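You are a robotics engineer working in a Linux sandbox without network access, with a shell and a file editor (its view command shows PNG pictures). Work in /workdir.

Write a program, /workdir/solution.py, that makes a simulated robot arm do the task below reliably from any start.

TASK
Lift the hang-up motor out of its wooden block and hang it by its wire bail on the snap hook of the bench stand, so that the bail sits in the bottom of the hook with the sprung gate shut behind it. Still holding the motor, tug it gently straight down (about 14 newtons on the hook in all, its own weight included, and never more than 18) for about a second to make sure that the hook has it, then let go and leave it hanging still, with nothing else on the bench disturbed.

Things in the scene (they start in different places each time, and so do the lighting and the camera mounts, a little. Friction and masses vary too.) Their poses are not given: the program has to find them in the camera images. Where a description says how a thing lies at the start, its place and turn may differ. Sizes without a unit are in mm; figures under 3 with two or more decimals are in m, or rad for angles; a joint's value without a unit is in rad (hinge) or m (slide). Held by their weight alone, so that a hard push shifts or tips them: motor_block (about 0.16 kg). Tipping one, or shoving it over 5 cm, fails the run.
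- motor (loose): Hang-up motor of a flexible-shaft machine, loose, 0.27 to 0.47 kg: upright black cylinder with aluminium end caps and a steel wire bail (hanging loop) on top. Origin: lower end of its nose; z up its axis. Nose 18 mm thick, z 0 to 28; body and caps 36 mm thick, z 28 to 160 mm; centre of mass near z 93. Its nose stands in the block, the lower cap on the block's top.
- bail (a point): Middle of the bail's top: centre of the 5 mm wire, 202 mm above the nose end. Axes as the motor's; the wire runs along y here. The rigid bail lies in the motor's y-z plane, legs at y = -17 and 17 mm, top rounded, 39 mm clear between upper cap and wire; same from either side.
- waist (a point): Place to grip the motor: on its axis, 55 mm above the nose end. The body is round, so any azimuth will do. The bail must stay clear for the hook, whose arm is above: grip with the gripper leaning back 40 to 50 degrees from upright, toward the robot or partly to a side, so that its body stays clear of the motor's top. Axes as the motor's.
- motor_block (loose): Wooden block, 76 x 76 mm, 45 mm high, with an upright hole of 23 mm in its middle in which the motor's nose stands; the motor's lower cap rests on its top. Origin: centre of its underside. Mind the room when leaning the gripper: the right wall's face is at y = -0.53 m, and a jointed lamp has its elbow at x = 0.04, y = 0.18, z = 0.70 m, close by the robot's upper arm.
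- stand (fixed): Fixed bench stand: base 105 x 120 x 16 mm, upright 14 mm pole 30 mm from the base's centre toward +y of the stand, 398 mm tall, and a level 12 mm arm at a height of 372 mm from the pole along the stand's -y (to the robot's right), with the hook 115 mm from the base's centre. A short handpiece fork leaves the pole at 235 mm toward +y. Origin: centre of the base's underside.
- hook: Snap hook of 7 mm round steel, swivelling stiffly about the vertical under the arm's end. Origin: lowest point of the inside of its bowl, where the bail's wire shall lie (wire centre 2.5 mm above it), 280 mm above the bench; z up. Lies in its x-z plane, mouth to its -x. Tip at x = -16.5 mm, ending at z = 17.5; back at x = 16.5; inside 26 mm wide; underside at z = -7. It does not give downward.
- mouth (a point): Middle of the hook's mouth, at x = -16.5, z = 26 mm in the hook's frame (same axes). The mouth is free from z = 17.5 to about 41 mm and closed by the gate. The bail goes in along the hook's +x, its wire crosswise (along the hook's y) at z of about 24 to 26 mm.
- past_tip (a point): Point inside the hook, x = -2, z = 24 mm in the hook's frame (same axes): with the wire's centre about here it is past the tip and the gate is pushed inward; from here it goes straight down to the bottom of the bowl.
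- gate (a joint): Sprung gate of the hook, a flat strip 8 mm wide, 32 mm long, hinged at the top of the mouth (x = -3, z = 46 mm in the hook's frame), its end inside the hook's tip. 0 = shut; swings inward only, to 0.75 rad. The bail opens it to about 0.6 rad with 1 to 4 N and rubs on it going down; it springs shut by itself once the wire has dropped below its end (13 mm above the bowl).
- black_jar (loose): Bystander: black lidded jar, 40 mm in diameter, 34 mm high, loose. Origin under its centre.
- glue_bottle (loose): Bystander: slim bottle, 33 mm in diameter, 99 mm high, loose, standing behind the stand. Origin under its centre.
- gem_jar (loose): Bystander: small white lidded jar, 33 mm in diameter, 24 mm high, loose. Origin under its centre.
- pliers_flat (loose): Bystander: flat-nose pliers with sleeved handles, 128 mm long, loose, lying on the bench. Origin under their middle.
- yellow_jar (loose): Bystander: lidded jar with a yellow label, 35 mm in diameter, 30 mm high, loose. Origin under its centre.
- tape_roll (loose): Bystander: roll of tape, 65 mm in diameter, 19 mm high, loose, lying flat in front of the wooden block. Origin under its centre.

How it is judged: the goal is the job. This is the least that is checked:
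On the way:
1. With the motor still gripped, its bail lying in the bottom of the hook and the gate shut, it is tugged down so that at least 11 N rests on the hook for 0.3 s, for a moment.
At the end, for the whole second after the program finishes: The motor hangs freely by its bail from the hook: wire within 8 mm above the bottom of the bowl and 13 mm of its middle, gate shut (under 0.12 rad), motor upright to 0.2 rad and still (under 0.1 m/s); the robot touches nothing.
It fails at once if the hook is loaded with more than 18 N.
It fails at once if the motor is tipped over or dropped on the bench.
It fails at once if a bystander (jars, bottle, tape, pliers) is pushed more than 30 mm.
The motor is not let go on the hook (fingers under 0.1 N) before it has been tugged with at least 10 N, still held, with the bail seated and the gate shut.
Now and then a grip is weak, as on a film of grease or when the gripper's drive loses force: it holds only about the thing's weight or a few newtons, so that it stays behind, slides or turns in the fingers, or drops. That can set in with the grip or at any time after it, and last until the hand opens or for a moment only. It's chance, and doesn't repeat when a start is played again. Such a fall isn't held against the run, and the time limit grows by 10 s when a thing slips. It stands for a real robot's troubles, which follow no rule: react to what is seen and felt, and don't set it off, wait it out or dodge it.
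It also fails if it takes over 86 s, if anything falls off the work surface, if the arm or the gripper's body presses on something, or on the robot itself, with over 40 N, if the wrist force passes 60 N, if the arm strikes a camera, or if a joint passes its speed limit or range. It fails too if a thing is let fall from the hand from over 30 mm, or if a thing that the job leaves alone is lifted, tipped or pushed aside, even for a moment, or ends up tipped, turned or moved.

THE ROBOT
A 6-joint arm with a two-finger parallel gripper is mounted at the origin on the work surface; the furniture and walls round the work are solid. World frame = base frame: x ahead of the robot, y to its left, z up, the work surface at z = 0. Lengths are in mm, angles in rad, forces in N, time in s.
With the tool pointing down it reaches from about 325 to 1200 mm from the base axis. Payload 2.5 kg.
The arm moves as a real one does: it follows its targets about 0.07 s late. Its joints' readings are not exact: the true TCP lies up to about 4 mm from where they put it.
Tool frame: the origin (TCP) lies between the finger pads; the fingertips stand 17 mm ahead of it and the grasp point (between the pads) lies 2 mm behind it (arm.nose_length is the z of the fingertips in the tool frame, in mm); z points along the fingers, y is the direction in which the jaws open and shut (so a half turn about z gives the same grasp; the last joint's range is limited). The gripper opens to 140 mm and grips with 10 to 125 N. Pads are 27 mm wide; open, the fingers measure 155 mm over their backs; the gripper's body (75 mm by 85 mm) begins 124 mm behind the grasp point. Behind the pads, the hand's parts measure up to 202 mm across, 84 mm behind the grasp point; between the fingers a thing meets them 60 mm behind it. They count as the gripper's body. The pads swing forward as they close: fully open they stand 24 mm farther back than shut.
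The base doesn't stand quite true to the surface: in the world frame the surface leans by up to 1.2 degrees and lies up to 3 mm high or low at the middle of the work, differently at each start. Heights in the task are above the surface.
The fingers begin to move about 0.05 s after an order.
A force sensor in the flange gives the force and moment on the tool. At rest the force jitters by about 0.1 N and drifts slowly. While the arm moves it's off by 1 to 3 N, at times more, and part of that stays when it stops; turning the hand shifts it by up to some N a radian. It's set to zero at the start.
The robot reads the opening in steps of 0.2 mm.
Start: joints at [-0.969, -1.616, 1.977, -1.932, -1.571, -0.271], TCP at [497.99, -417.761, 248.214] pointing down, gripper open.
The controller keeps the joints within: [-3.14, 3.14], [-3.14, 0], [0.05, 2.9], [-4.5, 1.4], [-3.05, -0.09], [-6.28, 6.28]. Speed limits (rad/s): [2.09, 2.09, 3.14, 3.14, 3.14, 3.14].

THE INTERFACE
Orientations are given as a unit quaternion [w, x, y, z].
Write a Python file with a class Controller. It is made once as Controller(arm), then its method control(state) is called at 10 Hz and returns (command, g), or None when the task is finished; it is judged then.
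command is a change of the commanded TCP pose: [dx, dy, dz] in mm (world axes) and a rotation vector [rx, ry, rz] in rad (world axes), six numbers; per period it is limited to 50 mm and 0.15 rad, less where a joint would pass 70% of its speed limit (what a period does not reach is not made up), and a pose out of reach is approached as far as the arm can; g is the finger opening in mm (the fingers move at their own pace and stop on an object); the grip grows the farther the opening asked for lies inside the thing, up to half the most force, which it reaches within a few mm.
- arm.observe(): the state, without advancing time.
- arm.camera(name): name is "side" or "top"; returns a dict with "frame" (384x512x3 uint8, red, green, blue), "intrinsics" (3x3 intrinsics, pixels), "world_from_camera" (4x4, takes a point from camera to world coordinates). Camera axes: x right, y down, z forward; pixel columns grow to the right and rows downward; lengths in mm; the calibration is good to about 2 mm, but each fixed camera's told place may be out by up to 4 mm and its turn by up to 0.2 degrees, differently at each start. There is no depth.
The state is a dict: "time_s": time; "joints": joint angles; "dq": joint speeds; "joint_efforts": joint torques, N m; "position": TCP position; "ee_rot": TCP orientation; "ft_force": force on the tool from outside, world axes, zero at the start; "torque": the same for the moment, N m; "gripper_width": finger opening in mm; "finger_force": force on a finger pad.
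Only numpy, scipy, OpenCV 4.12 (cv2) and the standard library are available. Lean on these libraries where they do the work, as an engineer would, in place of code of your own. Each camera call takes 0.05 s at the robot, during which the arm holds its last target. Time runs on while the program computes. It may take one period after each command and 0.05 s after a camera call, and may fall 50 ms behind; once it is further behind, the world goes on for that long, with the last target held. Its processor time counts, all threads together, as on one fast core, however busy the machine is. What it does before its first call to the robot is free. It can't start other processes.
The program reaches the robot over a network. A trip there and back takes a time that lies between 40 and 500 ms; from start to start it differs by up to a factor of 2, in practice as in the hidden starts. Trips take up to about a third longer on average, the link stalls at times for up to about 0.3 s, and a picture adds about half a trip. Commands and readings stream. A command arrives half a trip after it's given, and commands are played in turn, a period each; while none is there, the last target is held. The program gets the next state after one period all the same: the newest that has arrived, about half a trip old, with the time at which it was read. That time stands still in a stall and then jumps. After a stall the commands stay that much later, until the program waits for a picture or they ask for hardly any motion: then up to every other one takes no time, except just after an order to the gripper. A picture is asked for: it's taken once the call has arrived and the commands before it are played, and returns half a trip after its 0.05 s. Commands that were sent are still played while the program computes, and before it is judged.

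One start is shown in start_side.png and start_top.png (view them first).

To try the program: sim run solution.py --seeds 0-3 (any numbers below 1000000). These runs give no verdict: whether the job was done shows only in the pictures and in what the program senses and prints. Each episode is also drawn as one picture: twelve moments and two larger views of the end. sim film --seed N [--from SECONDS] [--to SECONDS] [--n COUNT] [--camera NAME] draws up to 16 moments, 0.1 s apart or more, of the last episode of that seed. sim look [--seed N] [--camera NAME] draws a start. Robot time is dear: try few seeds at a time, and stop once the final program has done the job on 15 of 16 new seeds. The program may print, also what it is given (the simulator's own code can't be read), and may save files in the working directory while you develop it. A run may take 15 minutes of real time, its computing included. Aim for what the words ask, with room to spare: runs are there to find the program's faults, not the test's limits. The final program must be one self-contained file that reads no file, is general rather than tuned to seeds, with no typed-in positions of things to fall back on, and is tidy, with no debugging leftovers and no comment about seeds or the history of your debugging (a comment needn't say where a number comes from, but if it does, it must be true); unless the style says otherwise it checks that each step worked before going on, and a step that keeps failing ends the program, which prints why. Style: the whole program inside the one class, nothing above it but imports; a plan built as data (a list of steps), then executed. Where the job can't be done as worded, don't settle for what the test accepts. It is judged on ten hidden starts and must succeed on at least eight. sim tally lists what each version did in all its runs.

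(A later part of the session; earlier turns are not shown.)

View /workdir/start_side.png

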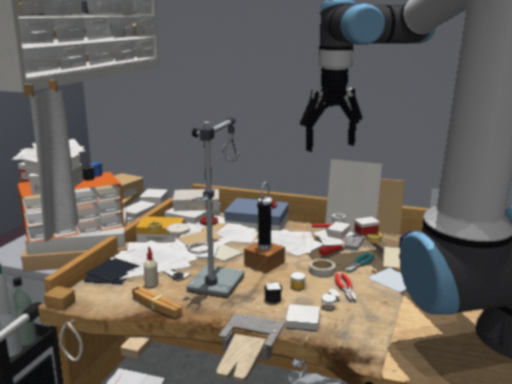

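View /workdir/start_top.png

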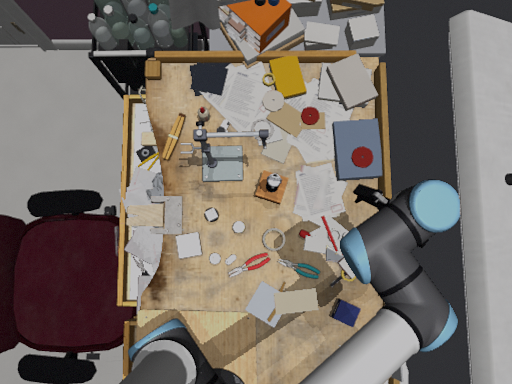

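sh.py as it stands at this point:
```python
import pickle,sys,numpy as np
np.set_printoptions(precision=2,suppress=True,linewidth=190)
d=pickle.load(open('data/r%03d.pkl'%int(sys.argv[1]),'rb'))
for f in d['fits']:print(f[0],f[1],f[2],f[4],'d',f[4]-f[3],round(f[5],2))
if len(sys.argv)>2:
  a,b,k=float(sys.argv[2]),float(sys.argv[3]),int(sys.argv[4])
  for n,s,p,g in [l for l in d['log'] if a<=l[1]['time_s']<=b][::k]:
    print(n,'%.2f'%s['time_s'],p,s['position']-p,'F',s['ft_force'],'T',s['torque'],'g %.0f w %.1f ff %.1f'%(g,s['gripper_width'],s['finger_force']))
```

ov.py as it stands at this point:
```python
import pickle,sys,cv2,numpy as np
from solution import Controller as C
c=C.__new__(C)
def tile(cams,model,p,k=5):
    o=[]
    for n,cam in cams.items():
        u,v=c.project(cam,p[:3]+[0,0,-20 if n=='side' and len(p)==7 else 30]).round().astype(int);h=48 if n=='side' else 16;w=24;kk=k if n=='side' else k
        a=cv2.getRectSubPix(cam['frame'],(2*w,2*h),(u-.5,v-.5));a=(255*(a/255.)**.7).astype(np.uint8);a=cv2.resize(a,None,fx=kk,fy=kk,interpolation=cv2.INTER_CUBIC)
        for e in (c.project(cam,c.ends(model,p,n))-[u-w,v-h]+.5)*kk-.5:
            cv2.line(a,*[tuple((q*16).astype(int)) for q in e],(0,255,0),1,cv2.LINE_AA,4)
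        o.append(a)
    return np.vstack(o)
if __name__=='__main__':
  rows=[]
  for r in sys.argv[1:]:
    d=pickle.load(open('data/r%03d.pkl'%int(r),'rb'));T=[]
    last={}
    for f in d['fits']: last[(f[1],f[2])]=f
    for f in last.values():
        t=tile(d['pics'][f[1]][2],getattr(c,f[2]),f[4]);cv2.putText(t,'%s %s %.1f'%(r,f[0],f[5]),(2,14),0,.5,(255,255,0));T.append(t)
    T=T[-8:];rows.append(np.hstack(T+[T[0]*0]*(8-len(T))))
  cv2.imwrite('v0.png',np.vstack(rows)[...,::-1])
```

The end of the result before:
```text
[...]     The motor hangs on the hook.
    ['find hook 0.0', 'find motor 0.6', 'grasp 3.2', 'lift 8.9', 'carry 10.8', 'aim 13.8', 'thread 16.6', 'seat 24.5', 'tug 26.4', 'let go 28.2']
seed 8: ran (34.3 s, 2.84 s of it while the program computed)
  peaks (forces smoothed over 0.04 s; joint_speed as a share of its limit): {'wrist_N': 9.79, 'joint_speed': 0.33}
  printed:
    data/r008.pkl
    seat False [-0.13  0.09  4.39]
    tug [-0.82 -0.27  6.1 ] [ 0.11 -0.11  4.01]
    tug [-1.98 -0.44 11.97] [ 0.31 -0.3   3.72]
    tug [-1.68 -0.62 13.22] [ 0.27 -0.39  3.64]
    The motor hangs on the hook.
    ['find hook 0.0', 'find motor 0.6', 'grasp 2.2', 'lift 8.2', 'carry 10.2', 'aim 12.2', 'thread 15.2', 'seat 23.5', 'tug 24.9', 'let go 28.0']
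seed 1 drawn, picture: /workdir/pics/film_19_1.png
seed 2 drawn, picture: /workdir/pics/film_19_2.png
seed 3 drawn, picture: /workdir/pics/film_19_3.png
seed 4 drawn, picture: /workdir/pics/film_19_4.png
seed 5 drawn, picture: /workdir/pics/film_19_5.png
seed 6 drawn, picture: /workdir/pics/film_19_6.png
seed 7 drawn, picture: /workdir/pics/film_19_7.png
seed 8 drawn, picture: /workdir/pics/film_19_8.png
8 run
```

```bash
cd /workdir; python3 sh.py 6 6.5 14 1; for r in 1 2 3 4 5 7 8; do python3 sh.py $r; done; python3 ov.py 6 3 8; python3 sh.py 1 26 37 1 | tail -n +7 | cut -c1-140
```

View /workdir/v0.png

```text
find hook 0 hook_parts [ 709.74 -100.03  281.85    0.27    0.02    0.01    2.02    0.25] d [3.74 3.97 1.85 0.03 0.02 0.01 2.02 0.01] 0.77
find motor 0 motor_parts [ 644.24 -267.93  177.87   -0.37   -0.      0.01    1.24] d [ 2.24 -3.93 -0.98 -0.37 -0.    0.01 -0.78] 1.28
find motor 0 motor_parts [ 644.13 -268.26  177.69   -0.8    -0.      0.01    1.28] d [-0.11 -0.34 -0.18 -0.01  0.   -0.    0.04] 0.81
lift 1 motor_parts [ 640.65 -268.31  201.98   -0.4     0.03   -0.02    2.  ] d [ -3.48  -0.04 -17.71   0.4    0.03  -0.03  -0.02] 5.03
grasp 6.56 [ 643.14 -268.42   79.7 ] [ 0.    0.01 -0.03] F [-2.09  0.25 -0.57] T [ 0.19  1.73 -0.05] g 56 w 80.0 ff 0.0
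grasp 6.66 [ 643.14 -268.42   79.7 ] [ 0.    0.01 -0.01] F [-1.89  0.24 -0.62] T [ 0.18  1.73 -0.05] g 53 w 80.0 ff 0.0
grasp 6.77 [ 643.14 -268.42   79.7 ] [ 0.01  0.01 -0.  ] F [-1.94  0.35 -0.87] T [ 0.19  1.73 -0.05] g 51 w 68.0 ff 0.0
grasp 6.87 [ 643.14 -268.42   79.7 ] [ 0.    0.01 -0.  ] F [-1.87  0.37 -0.77] T [ 0.19  1.73 -0.05] g 49 w 55.7 ff 0.0
grasp 6.97 [ 643.14 -268.42   79.7 ] [ 0.  0. -0.] F [-1.97  0.26 -0.3 ] T [ 0.19  1.73 -0.05] g 46 w 53.3 ff 0.0
grasp 7.03 [ 643.14 -268.42   79.7 ] [-0.    0.   -0.01] F [-1.85  0.27 -0.78] T [ 0.2   1.73 -0.05] g 44 w 51.3 ff 0.0
grasp 7.17 [ 643.14 -268.42   79.7 ] [ 0. -0. -0.] F [-1.9   0.09 -0.5 ] T [ 0.2   1.74 -0.05] g 41 w 48.6 ff 0.0
grasp 7.27 [ 643.14 -268.42   79.7 ] [ 0.01  0.03 -0.  ] F [-1.87  0.54 -0.31] T [ 0.19  1.73 -0.05] g 39 w 46.3 ff 0.0
grasp 7.37 [ 643.14 -268.42   79.7 ] [0.01 0.01 0.  ] F [-1.83  0.38 -0.39] T [ 0.19  1.73 -0.05] g 37 w 43.8 ff 0.0
grasp 7.45 [ 643.14 -268.42   79.7 ] [-0.04  0.1  -0.08] F [-1.83  0.52 -0.48] T [ 0.19  1.72 -0.05] g 34 w 41.6 ff 0.0
grasp 7.57 [ 643.14 -268.42   79.7 ] [-0.02  0.1  -0.07] F [-1.61  0.76 -0.3 ] T [0.33 1.58 0.1 ] g 32 w 39.1 ff 0.3
grasp 7.67 [ 643.14 -268.42   79.7 ] [-0.01  0.09 -0.03] F [-1.3   0.35 -0.36] T [ 0.19  1.71 -0.04] g 20 w 36.8 ff 0.0
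grasp 7.77 [ 643.14 -268.42   79.7 ] [-0.01  0.12 -0.04] F [-1.69  1.51  0.43] T [0.46 1.77 0.2 ] g 20 w 35.0 ff 20.0
lift 7.86 [ 643.14 -268.42   80.72] [ 0.04  0.1  -0.97] F [-2.39  2.17  1.41] T [0.52 1.59 0.28] g 20 w 33.9 ff 51.3
lift 7.97 [ 643.14 -268.42   83.71] [ 0.02  0.09 -4.  ] F [-1.39  1.61  0.52] T [0.47 1.57 0.19] g 20 w 33.9 ff 51.1
lift 8.07 [ 643.14 -268.42   88.35] [-0.02  0.08 -8.72] F [-0.78  0.74 -1.4 ] T [0.34 1.74 0.07] g 20 w 35.0 ff 19.6
lift 8.12 [ 643.14 -268.42   94.21] [ -0.06   0.1  -14.49] F [-1.    0.39 -2.3 ] T [0.3  2.04 0.02] g 20 w 35.0 ff 19.1
lift 8.27 [ 643.14 -268.42  100.7 ] [ -0.13   0.13 -18.8 ] F [-1.03  0.33 -2.87] T [ 0.29  2.12 -0.  ] g 20 w 35.0 ff 19.0
lift 8.37 [ 643.14 -268.42  107.19] [ -0.13   0.13 -21.51] F [-1.69  0.02 -2.37] T [ 0.28  2.12 -0.01] g 20 w 35.0 ff 19.0
lift 8.47 [ 643.14 -268.42  113.04] [ -0.13   0.12 -22.12] F [-1.75  0.31 -2.9 ] T [ 0.27  2.12 -0.02] g 20 w 35.0 ff 19.0
lift 8.57 [ 643.14 -268.42  117.69] [ -0.11   0.11 -20.56] F [-1.26  1.01 -2.08] T [ 0.27  2.11 -0.02] g 20 w 35.0 ff 18.9
lift 8.67 [ 643.14 -268.42  120.67] [ -0.09   0.09 -17.02] F [-1.4   0.21 -2.51] T [ 0.28  2.1  -0.04] g 20 w 35.0 ff 18.9
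lift 8.76 [ 643.14 -268.42  121.7 ] [ -0.08   0.08 -12.31] F [-1.3  -0.09 -1.76] T [ 0.26  2.09 -0.02] g 20 w 35.0 ff 18.8
lift 8.86 [ 643.14 -268.42  121.7 ] [-0.06  0.08 -6.9 ] F [-1.59 -0.23 -2.14] T [ 0.24  2.09 -0.03] g 20 w 35.0 ff 18.8
lift 8.96 [ 643.14 -268.42  121.7 ] [-0.05  0.07 -2.89] F [-1.3   0.44 -2.36] T [ 0.27  2.08 -0.02] g 20 w 35.0 ff 18.8
lift 9.04 [ 643.14 -268.42  121.7 ] [-0.04  0.06 -0.9 ] F [-0.65  0.54 -2.18] T [ 0.3   2.06 -0.  ] g 20 w 35.0 ff 18.8
lift 9.16 [ 643.14 -268.42  121.7 ] [-0.05  0.05 -0.06] F [-0.98 -0.03 -2.59] T [ 0.23  2.04 -0.03] g 20 w 35.0 ff 18.8
lift 10.48 [ 643.14 -268.42  121.7 ] [-0.03  0.05 -0.08] F [-1.05  0.11 -1.6 ] T [ 0.23  1.86 -0.02] g 20 w 35.0 ff 18.8
lift 10.59 [ 643.14 -268.42  121.7 ] [-0.03  0.05 -0.08] F [-1.2  -0.01 -1.67] T [ 0.23  1.86 -0.02] g 20 w 35.0 ff 18.8
lift 10.71 [ 643.14 -268.42  121.7 ] [-0.04  0.05 -0.09] F [-1.11  0.04 -1.75] T [ 0.24  1.86 -0.02] g 20 w 35.0 ff 18.8
lift 10.77 [ 643.14 -268.42  121.7 ] [-0.03  0.04 -0.09] F [-1.25  0.03 -1.72] T [ 0.23  1.85 -0.02] g 20 w 35.0 ff 18.8
lift 10.90 [ 643.14 -268.42  121.7 ] [-0.04  0.05 -0.08] F [-1.   -0.06 -1.58] T [ 0.23  1.86 -0.02] g 20 w 35.0 ff 18.8
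lift 11.00 [ 643.14 -268.42  121.7 ] [-0.04  0.05 -0.09] F [-1.11 -0.14 -1.39] T [ 0.24  1.86 -0.02] g 20 w 35.0 ff 18.8
lift 11.11 [ 643.14 -268.42  121.7 ] [-0.04  0.04 -0.09] F [-0.9   0.05 -1.48] T [ 0.24  1.85 -0.02] g 20 w 35.0 ff 18.8
lift 11.18 [ 643.14 -268.42  121.7 ] [-0.04  0.05 -0.08] F [-1.18  0.02 -1.84] T [ 0.24  1.86 -0.03] g 20 w 35.0 ff 18.8
lift 11.31 [ 643.14 -268.42  121.7 ] [-0.04  0.05 -0.09] F [-0.66  0.06 -1.83] T [ 0.24  1.86 -0.02] g 20 w 35.0 ff 18.8
lift 11.38 [ 643.14 -268.42  121.7 ] [-0.04  0.05 -0.09] F [-1.02  0.09 -1.43] T [ 0.23  1.85 -0.02] g 20 w 35.0 ff 18.8
find hook 0 hook_parts [ 687.85 -104.03  274.51    0.16    0.02   -0.01   -0.83   -0.02] d [ 5.85 -0.03 -5.49  0.16  0.02 -0.01 -0.83 -0.02] 0.97
find motor 0 motor_parts [ 556.45 -208.76  168.44   -0.19   -0.     -0.01   -1.73] d [ 2.45 -8.76 -3.07 -0.19 -0.   -0.01 -0.9 ] 2.25
find motor 0 motor_parts [ 556.75 -209.93  167.93   -0.92    0.02   -0.01   -1.79] d [ 0.3  -1.17 -0.51  0.13  0.02  0.   -0.06] 1.0
lift 1 motor_parts [ 559.51 -212.41  208.07   -0.95    0.04   -0.     -1.43] d [ 2.77 -2.48 -1.87 -0.04  0.03  0.   -0.6 ] 1.3
aim 2 motor_parts [ 652.64 -113.28  259.7     0.12    0.      0.05   -0.9 ] d [ 2.02 -4.14  2.53 -0.   -0.02  0.02 -0.07] 2.16
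let go 3 motor_parts [ 688.06 -104.51  235.59    0.14    0.01   -0.01   -0.65] d [ 2.42 -0.45 -0.07  0.02  0.01 -0.06  0.18] 1.8
find hook 0 hook_parts [ 612.74 -106.32  282.12    0.13   -0.01   -0.02   -0.67    0.13] d [-1.26 -2.32  2.12 -0.05 -0.01 -0.02 -0.67 -0.05] 0.57
find motor 0 motor_parts [ 566.23 -270.19  177.     -0.12    0.     -0.03    0.18] d [ 4.23 -2.19 -2.12 -0.12  0.   -0.03  0.85] 1.26
find motor 0 motor_parts [ 566.23 -270.24  176.92   -0.12    0.     -0.03    0.21] d [ 0.   -0.05 -0.08  0.15 -0.    0.    0.03] 0.9
lift 1 motor_parts [ 569.92 -272.83  218.63   -0.18    0.03   -0.01   -0.44] d [ 3.69 -2.59 -0.29 -0.06  0.03  0.02  0.23] 0.88
aim 2 motor_parts [ 576.42 -110.25  264.19    0.12    0.05    0.01   -0.91] d [-0.26 -0.86 -0.42  0.05  0.01  0.01 -0.24] 1.0
let go 3 motor_parts [ 613.72 -106.97  243.68    0.1     0.01   -0.02   -1.58] d [ 1.42 -2.6   1.09 -0.02 -0.04 -0.03 -0.9 ] 1.52
find hook 0 hook_parts [ 635.86 -168.69  278.05    0.19   -0.      0.     -4.47    0.11] d [-2.14 -0.69 -1.95  0.01 -0.    0.   -4.47 -0.07] 0.64
find motor 0 motor_parts [ 577.8  -209.84  177.22   -0.02    0.      0.02   -5.62] d [ 3.8  -5.84  2.17 -0.02  0.    0.02 -1.15] 2.3
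find motor 0 motor_parts [ 577.6  -209.15  176.73   -0.91   -0.      0.01   -6.36] d [-0.2   0.69 -0.5   0.14 -0.01 -0.   -0.73] 0.91
lift 1 motor_parts [ 577.18 -208.22  217.6    -0.95    0.03    0.01   -5.46] d [-0.42  0.93 -1.13 -0.04  0.03 -0.   -0.99] 0.94
aim 2 motor_parts [ 599.41 -174.47  261.74    0.17   -0.      0.02   -5.74] d [ 0.12  1.02  0.61  0.02 -0.   -0.01 -1.27] 1.15
let go 3 motor_parts [ 634.61 -170.12  241.05    0.13    0.      0.02   -4.77] d [-0.28 -1.26  0.04 -0.04  0.01 -0.01 -0.3 ] 1.21
find hook 0 hook_parts [ 665.62 -109.77  280.53    0.29    0.      0.01    0.97    0.13] d [-0.38  2.23  0.53  0.11  0.    0.01  0.97 -0.05] 0.47
find motor 0 motor_parts [ 580.01 -203.45  180.07   -0.42   -0.01    0.02    0.5 ] d [ 2.01  0.55  2.53 -0.42 -0.01  0.02 -0.47] 1.94
find motor 0 motor_parts [ 580.22 -203.41  180.27   -0.37    0.      0.02    0.1 ] d [ 0.21  0.05  0.21 -0.11  0.01  0.   -0.41] 1.23
lift 1 motor_parts [ 576.84 -198.76  221.69   -0.39    0.      0.01    0.05] d [-3.38  4.65 -0.59 -0.01 -0.   -0.01 -0.93] 1.03
aim 2 motor_parts [ 633.01 -118.76  263.38    0.37   -0.01    0.02    0.05] d [ 1.98  1.83 -0.53  0.09 -0.    0.01 -0.92] 1.23
let go 3 motor_parts [ 664.76 -111.34  243.55    0.16    0.      0.02    0.86] d [-0.09 -1.11  0.9  -0.21  0.01  0.   -0.11] 1.33
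find hook 0 hook_parts [ 682.4  -119.59  279.14    0.03    0.     -0.02   -0.74    0.  ] d [ 0.4   0.41 -0.86 -0.03  0.   -0.02 -0.74 -0.06] 0.95
find motor 0 motor_parts [ 589.91 -212.26  174.66   -0.12    0.02   -0.01   -0.95] d [ 3.91 -8.26 -1.48 -0.12  0.02 -0.01 -0.21] 2.31
find motor 0 motor_parts [ 589.76 -212.49  174.24   -0.77    0.02   -0.01   -0.95] d [-0.16 -0.23 -0.42  0.02 -0.   -0.    0.  ] 1.0
lift 1 motor_parts [ 590.52 -212.26  215.36   -0.82    0.03   -0.     -1.34] d [ 0.76  0.23 -0.88 -0.05  0.02  0.01 -0.6 ] 1.1
aim 2 motor_parts [ 644.53 -120.09  261.95    0.01    0.02    0.01   -1.33] d [-0.51 -0.37  0.34  0.03 -0.01 -0.01 -0.6 ] 1.29
let go 3 motor_parts [ 681.15 -118.96  241.25    0.01    0.01   -0.     -0.94] d [-0.56 -0.07  0.8   0.   -0.   -0.02 -0.21] 1.46
find hook 0 hook_parts [686.25 -66.47 283.99  -0.05   0.01   0.    -0.22   0.03] d [ 0.25  1.53  3.99 -0.11  0.01  0.   -0.22 -0.03] 0.97
find motor 0 motor_parts [ 589.16 -232.73  176.5    -0.3     0.02   -0.01    0.37] d [ 3.16 -4.73 -4.49 -0.3   0.02 -0.01  0.6 ] 1.07
find motor 0 motor_parts [ 589.04 -232.63  176.46   -0.3     0.02   -0.01    0.5 ] d [-0.11  0.1  -0.04 -0.04 -0.   -0.    0.13] 0.72
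lift 1 motor_parts [ 590.26 -233.14  218.64   -0.32    0.04   -0.01   -0.08] d [ 1.22 -0.51  0.18 -0.02  0.02  0.    0.15] 0.8
aim 2 motor_parts [650.56 -64.12 267.33  -0.05   0.03  -0.    -0.66] d [ 0.2  -0.68  0.27  0.01 -0.01 -0.   -0.44] 1.21
let go 3 motor_parts [687.33 -65.61 245.01   0.01   0.02  -0.02  -0.29] d [ 0.99 -0.37 -0.06  0.06 -0.01 -0.02 -0.07] 1.51
find hook 0 hook_parts [ 622.39 -136.11  284.27    0.04   -0.      0.01    1.68    0.03] d [ 0.39  3.89  4.27 -0.02 -0.    0.01  1.68 -0.03] 0.62
find motor 0 motor_parts [ 549.61 -193.65  183.33   -0.09   -0.01   -0.      0.2 ] d [ 3.61  2.35  2.06 -0.09 -0.01 -0.   -1.49] 1.41
find motor 0 motor_parts [ 549.73 -193.45  183.35   -0.07   -0.01   -0.      0.22] d [ 0.12  0.2   0.02 -0.07 -0.    0.    0.02] 1.05
lift 1 motor_parts [ 550.26 -193.21  225.07   -0.08    0.01    0.01    0.66] d [ 0.53  0.24 -0.28 -0.01  0.02  0.01 -1.02] 1.24
aim 2 motor_parts [ 585.83 -137.34  266.58    0.01    0.02    0.01    0.85] d [-0.43 -0.45 -0.9  -0.02  0.01  0.   -0.84] 1.2
let go 3 motor_parts [ 621.75 -137.27  246.99   -0.02    0.01    0.01    0.92] d [-0.1  -1.9   0.62 -0.03 -0.01 -0.   -0.77] 1.42
seat 26.08 [679.16 -99.96 140.42] [-0.25  0.03  0.22] F [-2.32  1.06 -2.07] T [-2.59 -0.57 -0.01] g 20 w 33.6 ff 61.6
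seat 26.18 [679.16 -99.96 140.42] [-0.19  0.03 -0.09] F [-2.35  0.99 -2.35] T [-2.59 -0.57 -0.01] g 20 w 33.6 ff 61.6
seat 26.28 [679.16 -99.96 140.42] [-0.17  0.05 -0.25] F [-2.35  1.35 -2.51] T [-2.59 -0.57 -0.01] g 20 w 33.6 ff 61.6
seat 26.37 [679.16 -99.96 140.42] [-0.17  0.05 -0.26] F [-2.44  1.04 -2.61] T [-2.58 -0.56 -0.01] g 20 w 33.6 ff 61.6
seat 26.37 [679.16 -99.96 140.42] [-0.17  0.05 -0.26] F [-2.44  1.04 -2.61] T [-2.58 -0.56 -0.01] g 20 w 33.6 ff 61.6
seat 26.58 [679.16 -99.95 140.15] [-0.16  0.03  0.02] F [-2.55  0.91 -2.23] T [-2.59 -0.57 -0.01] g 20 w 33.6 ff 61.6
seat 26.68 [679.16 -99.95 139.88] [-0.16  0.04  0.29] F [-2.33  1.04 -2.36] T [-2.59 -0.57 -0.01] g 20 w 33.6 ff 61.6
seat 26.78 [679.17 -99.94 139.62] [-0.16  0.02  0.56] F [-2.34  0.88 -2.43] T [-2.59 -0.57 -0.01] g 20 w 33.6 ff 61.6
seat 26.85 [679.17 -99.94 139.37] [-0.17  0.02  0.8 ] F [-1.98  0.93 -2.32] T [-2.59 -0.56 -0.  ] g 20 w 33.6 ff 61.6
seat 26.98 [679.17 -99.94 139.18] [-0.16  0.02  0.8 ] F [-2.78  0.95 -2.56] T [-2.59 -0.57 -0.01] g 20 w 33.6 ff 61.6
seat 27.04 [679.17 -99.93 139.  ] [-0.16  0.02  0.8 ] F [-2.53  1.11 -2.55] T [-2.58 -0.57 -0.01] g 20 w 33.6 ff 61.6
seat 27.18 [679.17 -99.93 138.74] [-0.17  0.02  0.71] F [-2.43  1.1  -2.62] T [-2.59 -0.57 -0.01] g 20 w 33.6 ff 61.6
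seat 27.28 [679.18 -99.92 138.47] [-0.17  0.02  0.7 ] F [-2.47  1.29 -2.7 ] T [-2.59 -0.56 -0.01] g 20 w 33.6 ff 61.6
seat 27.36 [679.18 -99.92 138.22] [-0.17  0.03  0.8 ] F [-2.54  1.44 -2.86] T [-2.58 -0.56 -0.01] g 20 w 33.6 ff 61.6
seat 27.46 [679.18 -99.92 138.04] [-0.17  0.02  0.8 ] F [-2.73  0.94 -2.51] T [-2.59 -0.57 -0.01] g 20 w 33.6 ff 61.6
seat 27.57 [679.18 -99.91 137.77] [-0.17  0.03  0.79] F [-2.57  0.66 -2.49] T [-2.58 -0.57 -0.01] g 20 w 33.6 ff 61.6
seat 27.66 [679.18 -99.91 137.55] [-0.17  0.02  0.8 ] F [-2.54  1.08 -2.28] T [-2.59 -0.57 -0.01] g 20 w 33.6 ff 61.6
seat 27.73 [679.18 -99.91 137.35] [-0.17  0.02  0.8 ] F [-2.62  1.46 -2.42] T [-2.59 -0.57 -0.  ] g 20 w 33.6 ff 61.6
seat 27.88 [679.19 -99.9  137.08] [-0.16  0.02  0.74] F [-2.72  1.03 -2.27] T [-2.59 -0.57 -0.  ] g 20 w 33.6 ff 61.6
seat 27.98 [679.19 -99.9  136.81] [-0.17  0.02  0.79] F [-2.3   1.37 -2.22] T [-2.59 -0.57 -0.  ] g 20 w 33.6 ff 61.6
seat 28.08 [679.19 -99.89 136.55] [-0.16  0.02  0.8 ] F [-2.37  1.6  -2.34] T [-2.58 -0.57  0.  ] g 20 w 33.6 ff 61.6
seat 28.18 [679.19 -99.89 136.37] [-0.14  0.02  0.8 ] F [-2.29  1.3  -1.14] T [-2.34 -0.52 -0.02] g 20 w 33.6 ff 61.7
tug 28.27 [679.19 -99.89 136.37] [-0.09  0.    0.67] F [-2.57  1.45  0.45] T [-1.93 -0.44 -0.  ] g 20 w 33.6 ff 61.8
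tug 28.36 [679.19 -99.89 136.37] [-0.01 -0.01  0.55] F [-2.81  1.27  2.87] T [-1.37 -0.29  0.07] g 20 w 33.6 ff 61.9
tug 28.47 [679.19 -99.89 136.37] [ 0.08 -0.04  0.43] F [-3.04  0.9   5.65] T [-0.68 -0.11  0.16] g 20 w 33.6 ff 62.2
tug 28.57 [679.19 -99.89 136.37] [ 0.16 -0.05  0.35] F [-3.28  0.94  8.1 ] T [-0.22  0.01  0.21] g 20 w 33.6 ff 62.3
tug 28.68 [679.18 -99.89 136.22] [ 0.19 -0.06  0.51] F [-3.19  0.95  8.01] T [-0.25  0.01  0.23] g 20 w 33.6 ff 62.3
tug 28.73 [679.16 -99.89 136.07] [ 0.21 -0.06  0.66] F [-2.84  1.04  7.84] T [-0.27  0.01  0.22] g 20 w 33.6 ff 62.3
tug 28.88 [679.15 -99.89 135.91] [ 0.23 -0.07  0.82] F [-3.33  1.15  7.78] T [-0.28 -0.    0.22] g 20 w 33.6 ff 62.3
tug 28.95 [679.15 -99.89 135.91] [ 0.23 -0.06  0.81] F [-3.16  0.95  7.89] T [-0.27 -0.    0.22] g 20 w 33.6 ff 62.3
tug 29.07 [679.15 -99.89 135.91] [ 0.24 -0.07  0.77] F [-3.16  1.02  9.31] T [0.08 0.09 0.25] g 20 w 33.6 ff 62.4
tug 29.15 [679.15 -99.89 135.91] [ 0.27 -0.08  0.72] F [-3.23  1.05 10.8 ] T [0.41 0.16 0.26] g 20 w 33.6 ff 62.4
tug 29.28 [679.15 -99.89 135.91] [ 0.33 -0.1   0.65] F [-3.64  0.93 12.64] T [0.91 0.29 0.31] g 20 w 33.6 ff 62.5
tug 29.37 [679.15 -99.89 135.91] [ 0.35 -0.11  0.64] F [-3.67  0.91 12.7 ] T [0.9  0.28 0.32] g 20 w 33.6 ff 62.5
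tug 29.48 [679.15 -99.89 135.91] [ 0.35 -0.11  0.65] F [-3.67  1.23 12.71] T [0.87 0.28 0.31] g 20 w 33.6 ff 62.5
tug 29.55 [679.15 -99.89 135.91] [ 0.34 -0.11  0.65] F [-3.59  0.94 12.67] T [0.87 0.27 0.32] g 20 w 33.6 ff 62.5
tug 29.68 [679.15 -99.89 135.91] [ 0.35 -0.1   0.66] F [-3.83  0.89 12.34] T [0.87 0.27 0.32] g 20 w 33.6 ff 62.5
tug 29.77 [679.15 -99.89 135.91] [ 0.35 -0.1   0.65] F [-3.75  0.93 12.68] T [0.87 0.28 0.32] g 20 w 33.6 ff 62.5
tug 29.88 [679.15 -99.89 135.91] [ 0.35 -0.11  0.65] F [-3.59  0.92 12.59] T [0.86 0.28 0.32] g 20 w 33.6 ff 62.5
tug 29.98 [679.15 -99.89 135.91] [ 0.35 -0.11  0.65] F [-3.88  0.9  12.76] T [0.87 0.28 0.31] g 20 w 33.6 ff 62.5
tug 30.08 [679.15 -99.89 135.91] [ 0.35 -0.11  0.65] F [-4.13  1.03 12.69] T [0.87 0.27 0.32] g 20 w 33.6 ff 62.5
let go 30.18 [679.15 -99.89 136.28] [ 0.34 -0.11  0.28] F [-3.67  1.1  12.59] T [0.86 0.28 0.32] g 20 w 33.6 ff 62.5
let go 30.28 [679.15 -99.89 136.65] [ 0.35 -0.1  -0.08] F [-3.8   0.97 12.61] T [0.87 0.28 0.32] g 20 w 33.6 ff 62.5
let go 30.37 [679.15 -99.89 137.01] [ 0.35 -0.11 -0.45] F [-3.84  0.99 12.45] T [0.87 0.28 0.32] g 20 w 33.6 ff 62.5
let go 30.48 [679.15 -99.89 137.01] [ 0.35 -0.11 -0.45] F [-3.73  0.71 12.6 ] T [0.84 0.27 0.31] g 20 w 33.6 ff 62.5
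let go 30.57 [679.15 -99.89 137.01] [ 0.29 -0.1  -0.32] F [-2.84  0.82  8.42] T [-0.09  0.    0.15] g 20 w 33.6 ff 62.4
let go 30.63 [679.15 -99.89 137.01] [ 0.22 -0.09 -0.24] F [-3.18  1.01  5.86] T [-0.65 -0.15  0.06] g 20 w 33.6 ff 62.2
let go 30.63 [679.15 -99.89 137.01] [ 0.22 -0.09 -0.24] F [-3.18  1.01  5.86] T [-0.65 -0.15  0.06] g 20 w 33.6 ff 62.2
let go 30.63 [679.15 -99.89 137.01] [ 0.22 -0.09 -0.24] F [-3.18  1.01  5.86] T [-0.65 -0.15  0.06] g 20 w 33.6 ff 62.2
let go 30.98 [679.15 -99.89 137.01] [ 0.01 -0.01 -0.02] F [-1.88  1.13  0.65] T [-1.85 -0.46 -0.1 ] g 20 w 33.6 ff 61.9
let go 31.06 [679.15 -99.89 137.01] [ 0.   -0.02 -0.02] F [-1.72  0.81  0.64] T [-1.85 -0.46 -0.11] g 32 w 33.6 ff 61.9
let go 31.16 [679.15 -99.89 137.01] [ 0.01 -0.01 -0.02] F [-1.84  1.1   0.76] T [-1.84 -0.46 -0.11] g 33 w 33.6 ff 61.9
let go 31.27 [679.15 -99.89 137.01] [ 0.01 -0.02 -0.02] F [-1.53  0.76  0.73] T [-1.84 -0.46 -0.12] g 34 w 33.6 ff 61.9
let go 31.35 [679.15 -99.89 137.01] [ 0.01 -0.01 -0.03] F [-1.91  0.84  0.5 ] T [-1.84 -0.45 -0.11] g 35 w 33.6 ff 61.9
let go 31.47 [679.15 -99.89 137.01] [ 0.01 -0.02 -0.02] F [-1.55  1.09  0.66] T [-1.84 -0.46 -0.11] g 36 w 33.6 ff 61.9
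let go 31.56 [679.15 -99.89 137.01] [ 0.   -0.01 -0.03] F [-1.96  1.08  0.78] T [-1.86 -0.45 -0.09] g 38 w 33.6 ff 60.6
let go 31.66 [679.15 -99.89 137.01] [-0.   -0.02 -0.03] F [-2.19  1.05  0.02] T [-2.1  -0.48 -0.01] g 39 w 34.2 ff 42.6
let go 31.78 [679.15 -99.89 137.01] [-0.08  0.01 -0.12] F [-2.52  1.25 -1.1 ] T [-2.27 -0.5  -0.02] g 40 w 35.4 ff 13.2
let go 31.88 [679.15 -99.89 137.01] [-0.09  0.03 -0.12] F [-2.56  1.13  1.08] T [-1.68 -0.38 -0.01] g 41 w 36.3 ff 0.0
let go 31.97 [679.15 -99.89 137.01] [-0.01  0.   -0.01] F [-2.89  1.39  1.41] T [-1.66 -0.37  0.  ] g 42 w 37.3 ff 0.0
let go 32.08 [679.15 -99.89 137.01] [ 0.   -0.01  0.  ] F [-2.48  1.29  1.39] T [-1.66 -0.37 -0.  ] g 46 w 38.6 ff 0.0
let go 32.16 [679.15 -99.89 137.01] [ 0.   -0.    0.01] F [-2.34  1.39  1.43] T [-1.67 -0.37  0.  ] g 53 w 39.4 ff 0.0
let go 32.27 [679.15 -99.89 137.01] [ 0.   -0.01  0.01] F [-2.52  1.3   1.15] T [-1.67 -0.37 -0.  ] g 60 w 40.8 ff 0.0
let go 32.37 [679.15 -99.89 137.01] [-0.01  0.   -0.  ] F [-2.42  1.27  1.19] T [-1.67 -0.37  0.  ] g 66 w 41.7 ff 0.0
let go 32.45 [679.15 -99.89 137.01] [-0.   -0.    0.01] F [-2.45  1.38  1.54] T [-1.66 -0.37  0.  ] g 73 w 42.9 ff 0.0
let go 32.58 [679.15 -99.89 137.01] [-0.01 -0.    0.01] F [-2.71  1.05  1.34] T [-1.66 -0.37  0.  ] g 80 w 52.0 ff 0.0
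let go 32.67 [679.15 -99.89 137.01] [-0.01 -0.   -0.  ] F [-2.59  1.14  1.41] T [-1.66 -0.36  0.  ] g 80 w 56.9 ff 0.0
let go 32.74 [679.15 -99.89 137.01] [-0.   -0.    0.01] F [-2.78  1.37  1.3 ] T [-1.67 -0.36  0.  ] g 80 w 59.7 ff 0.0
let go 32.87 [679.15 -99.89 137.01] [-0. -0. -0.] F [-2.64  1.12  1.29] T [-1.66 -0.36  0.01] g 80 w 70.4 ff 0.0
let go 32.98 [ 679.42 -101.21  137.01] [-0.28  1.32  0.  ] F [-2.45  1.18  1.66] T [-1.67 -0.37 -0.  ] g 80 w 79.2 ff 0.0
let go 33.08 [ 680.21 -105.04  137.01] [-1.06  5.14  0.01] F [-2.48  0.99  1.42] T [-1.67 -0.37  0.  ] g 80 w 80.0 ff 0.0
let go 33.17 [ 681.44 -111.    137.01] [-2.29 11.09  0.01] F [-2.73  1.25  1.29] T [-1.66 -0.37  0.01] g 80 w 80.0 ff 0.0
let go 33.28 [ 682.98 -118.51  137.01] [-3.84 18.61  0.01] F [-2.65  1.37  1.21] T [-1.67 -0.37  0.  ] g 80 w 80.0 ff 0.0
let go 33.34 [ 684.7  -126.83  137.01] [-5.55 26.8   0.01] F [-2.78  1.64  1.28] T [-1.64 -0.37  0.  ] g 80 w 80.0 ff 0.0
let go 33.48 [ 686.41 -135.15  137.01] [-6.77 32.74  0.02] F [-2.59  1.99  1.19] T [-1.63 -0.36  0.  ] g 80 w 80.0 ff 0.0
let go 33.53 [ 687.96 -142.66  137.01] [-7.91 38.32  0.02] F [-3.41  2.63  1.45] T [-1.6  -0.35  0.01] g 80 w 80.0 ff 0.0
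let go 33.68 [ 689.19 -148.62  137.01] [-7.27 35.26  0.03] F [-2.98  1.45  1.01] T [-1.64 -0.37  0.  ] g 80 w 80.0 ff 0.0
let go 33.77 [ 689.97 -152.45  137.01] [-6.58 31.98  0.02] F [-2.69  2.04  1.53] T [-1.66 -0.36  0.01] g 80 w 80.0 ff 0.0
let go 33.88 [ 690.25 -153.76  137.01] [-5.14 24.96  0.01] F [-3.38  1.57  1.07] T [-1.66 -0.36  0.  ] g 80 w 80.0 ff 0.0
let go 33.98 [ 690.25 -153.76  137.01] [-3.45 16.82  0.01] F [-1.76  0.43  0.76] T [-1.68 -0.37  0.  ] g 80 w 80.0 ff 0.0
let go 34.07 [ 690.25 -153.76  137.01] [-2.09 10.19 -0.  ] F [-1.97  1.88  1.96] T [-1.7  -0.37  0.01] g 80 w 80.0 ff 0.0
let go 34.13 [ 690.25 -153.76  137.01] [-1.27  6.2   0.  ] F [-2.45  0.88  1.57] T [-1.73 -0.38  0.01] g 80 w 80.0 ff 0.0
let go 34.27 [ 690.25 -153.76  137.01] [-0.19  0.96 -0.01] F [-2.08  1.3   0.88] T [-1.7  -0.37  0.01] g 80 w 80.0 ff 0.0
let go 34.38 [ 690.25 -153.76  137.01] [ 0.03 -0.07 -0.03] F [-2.49  1.5   1.44] T [-1.69 -0.37  0.01] g 80 w 80.0 ff 0.0
```

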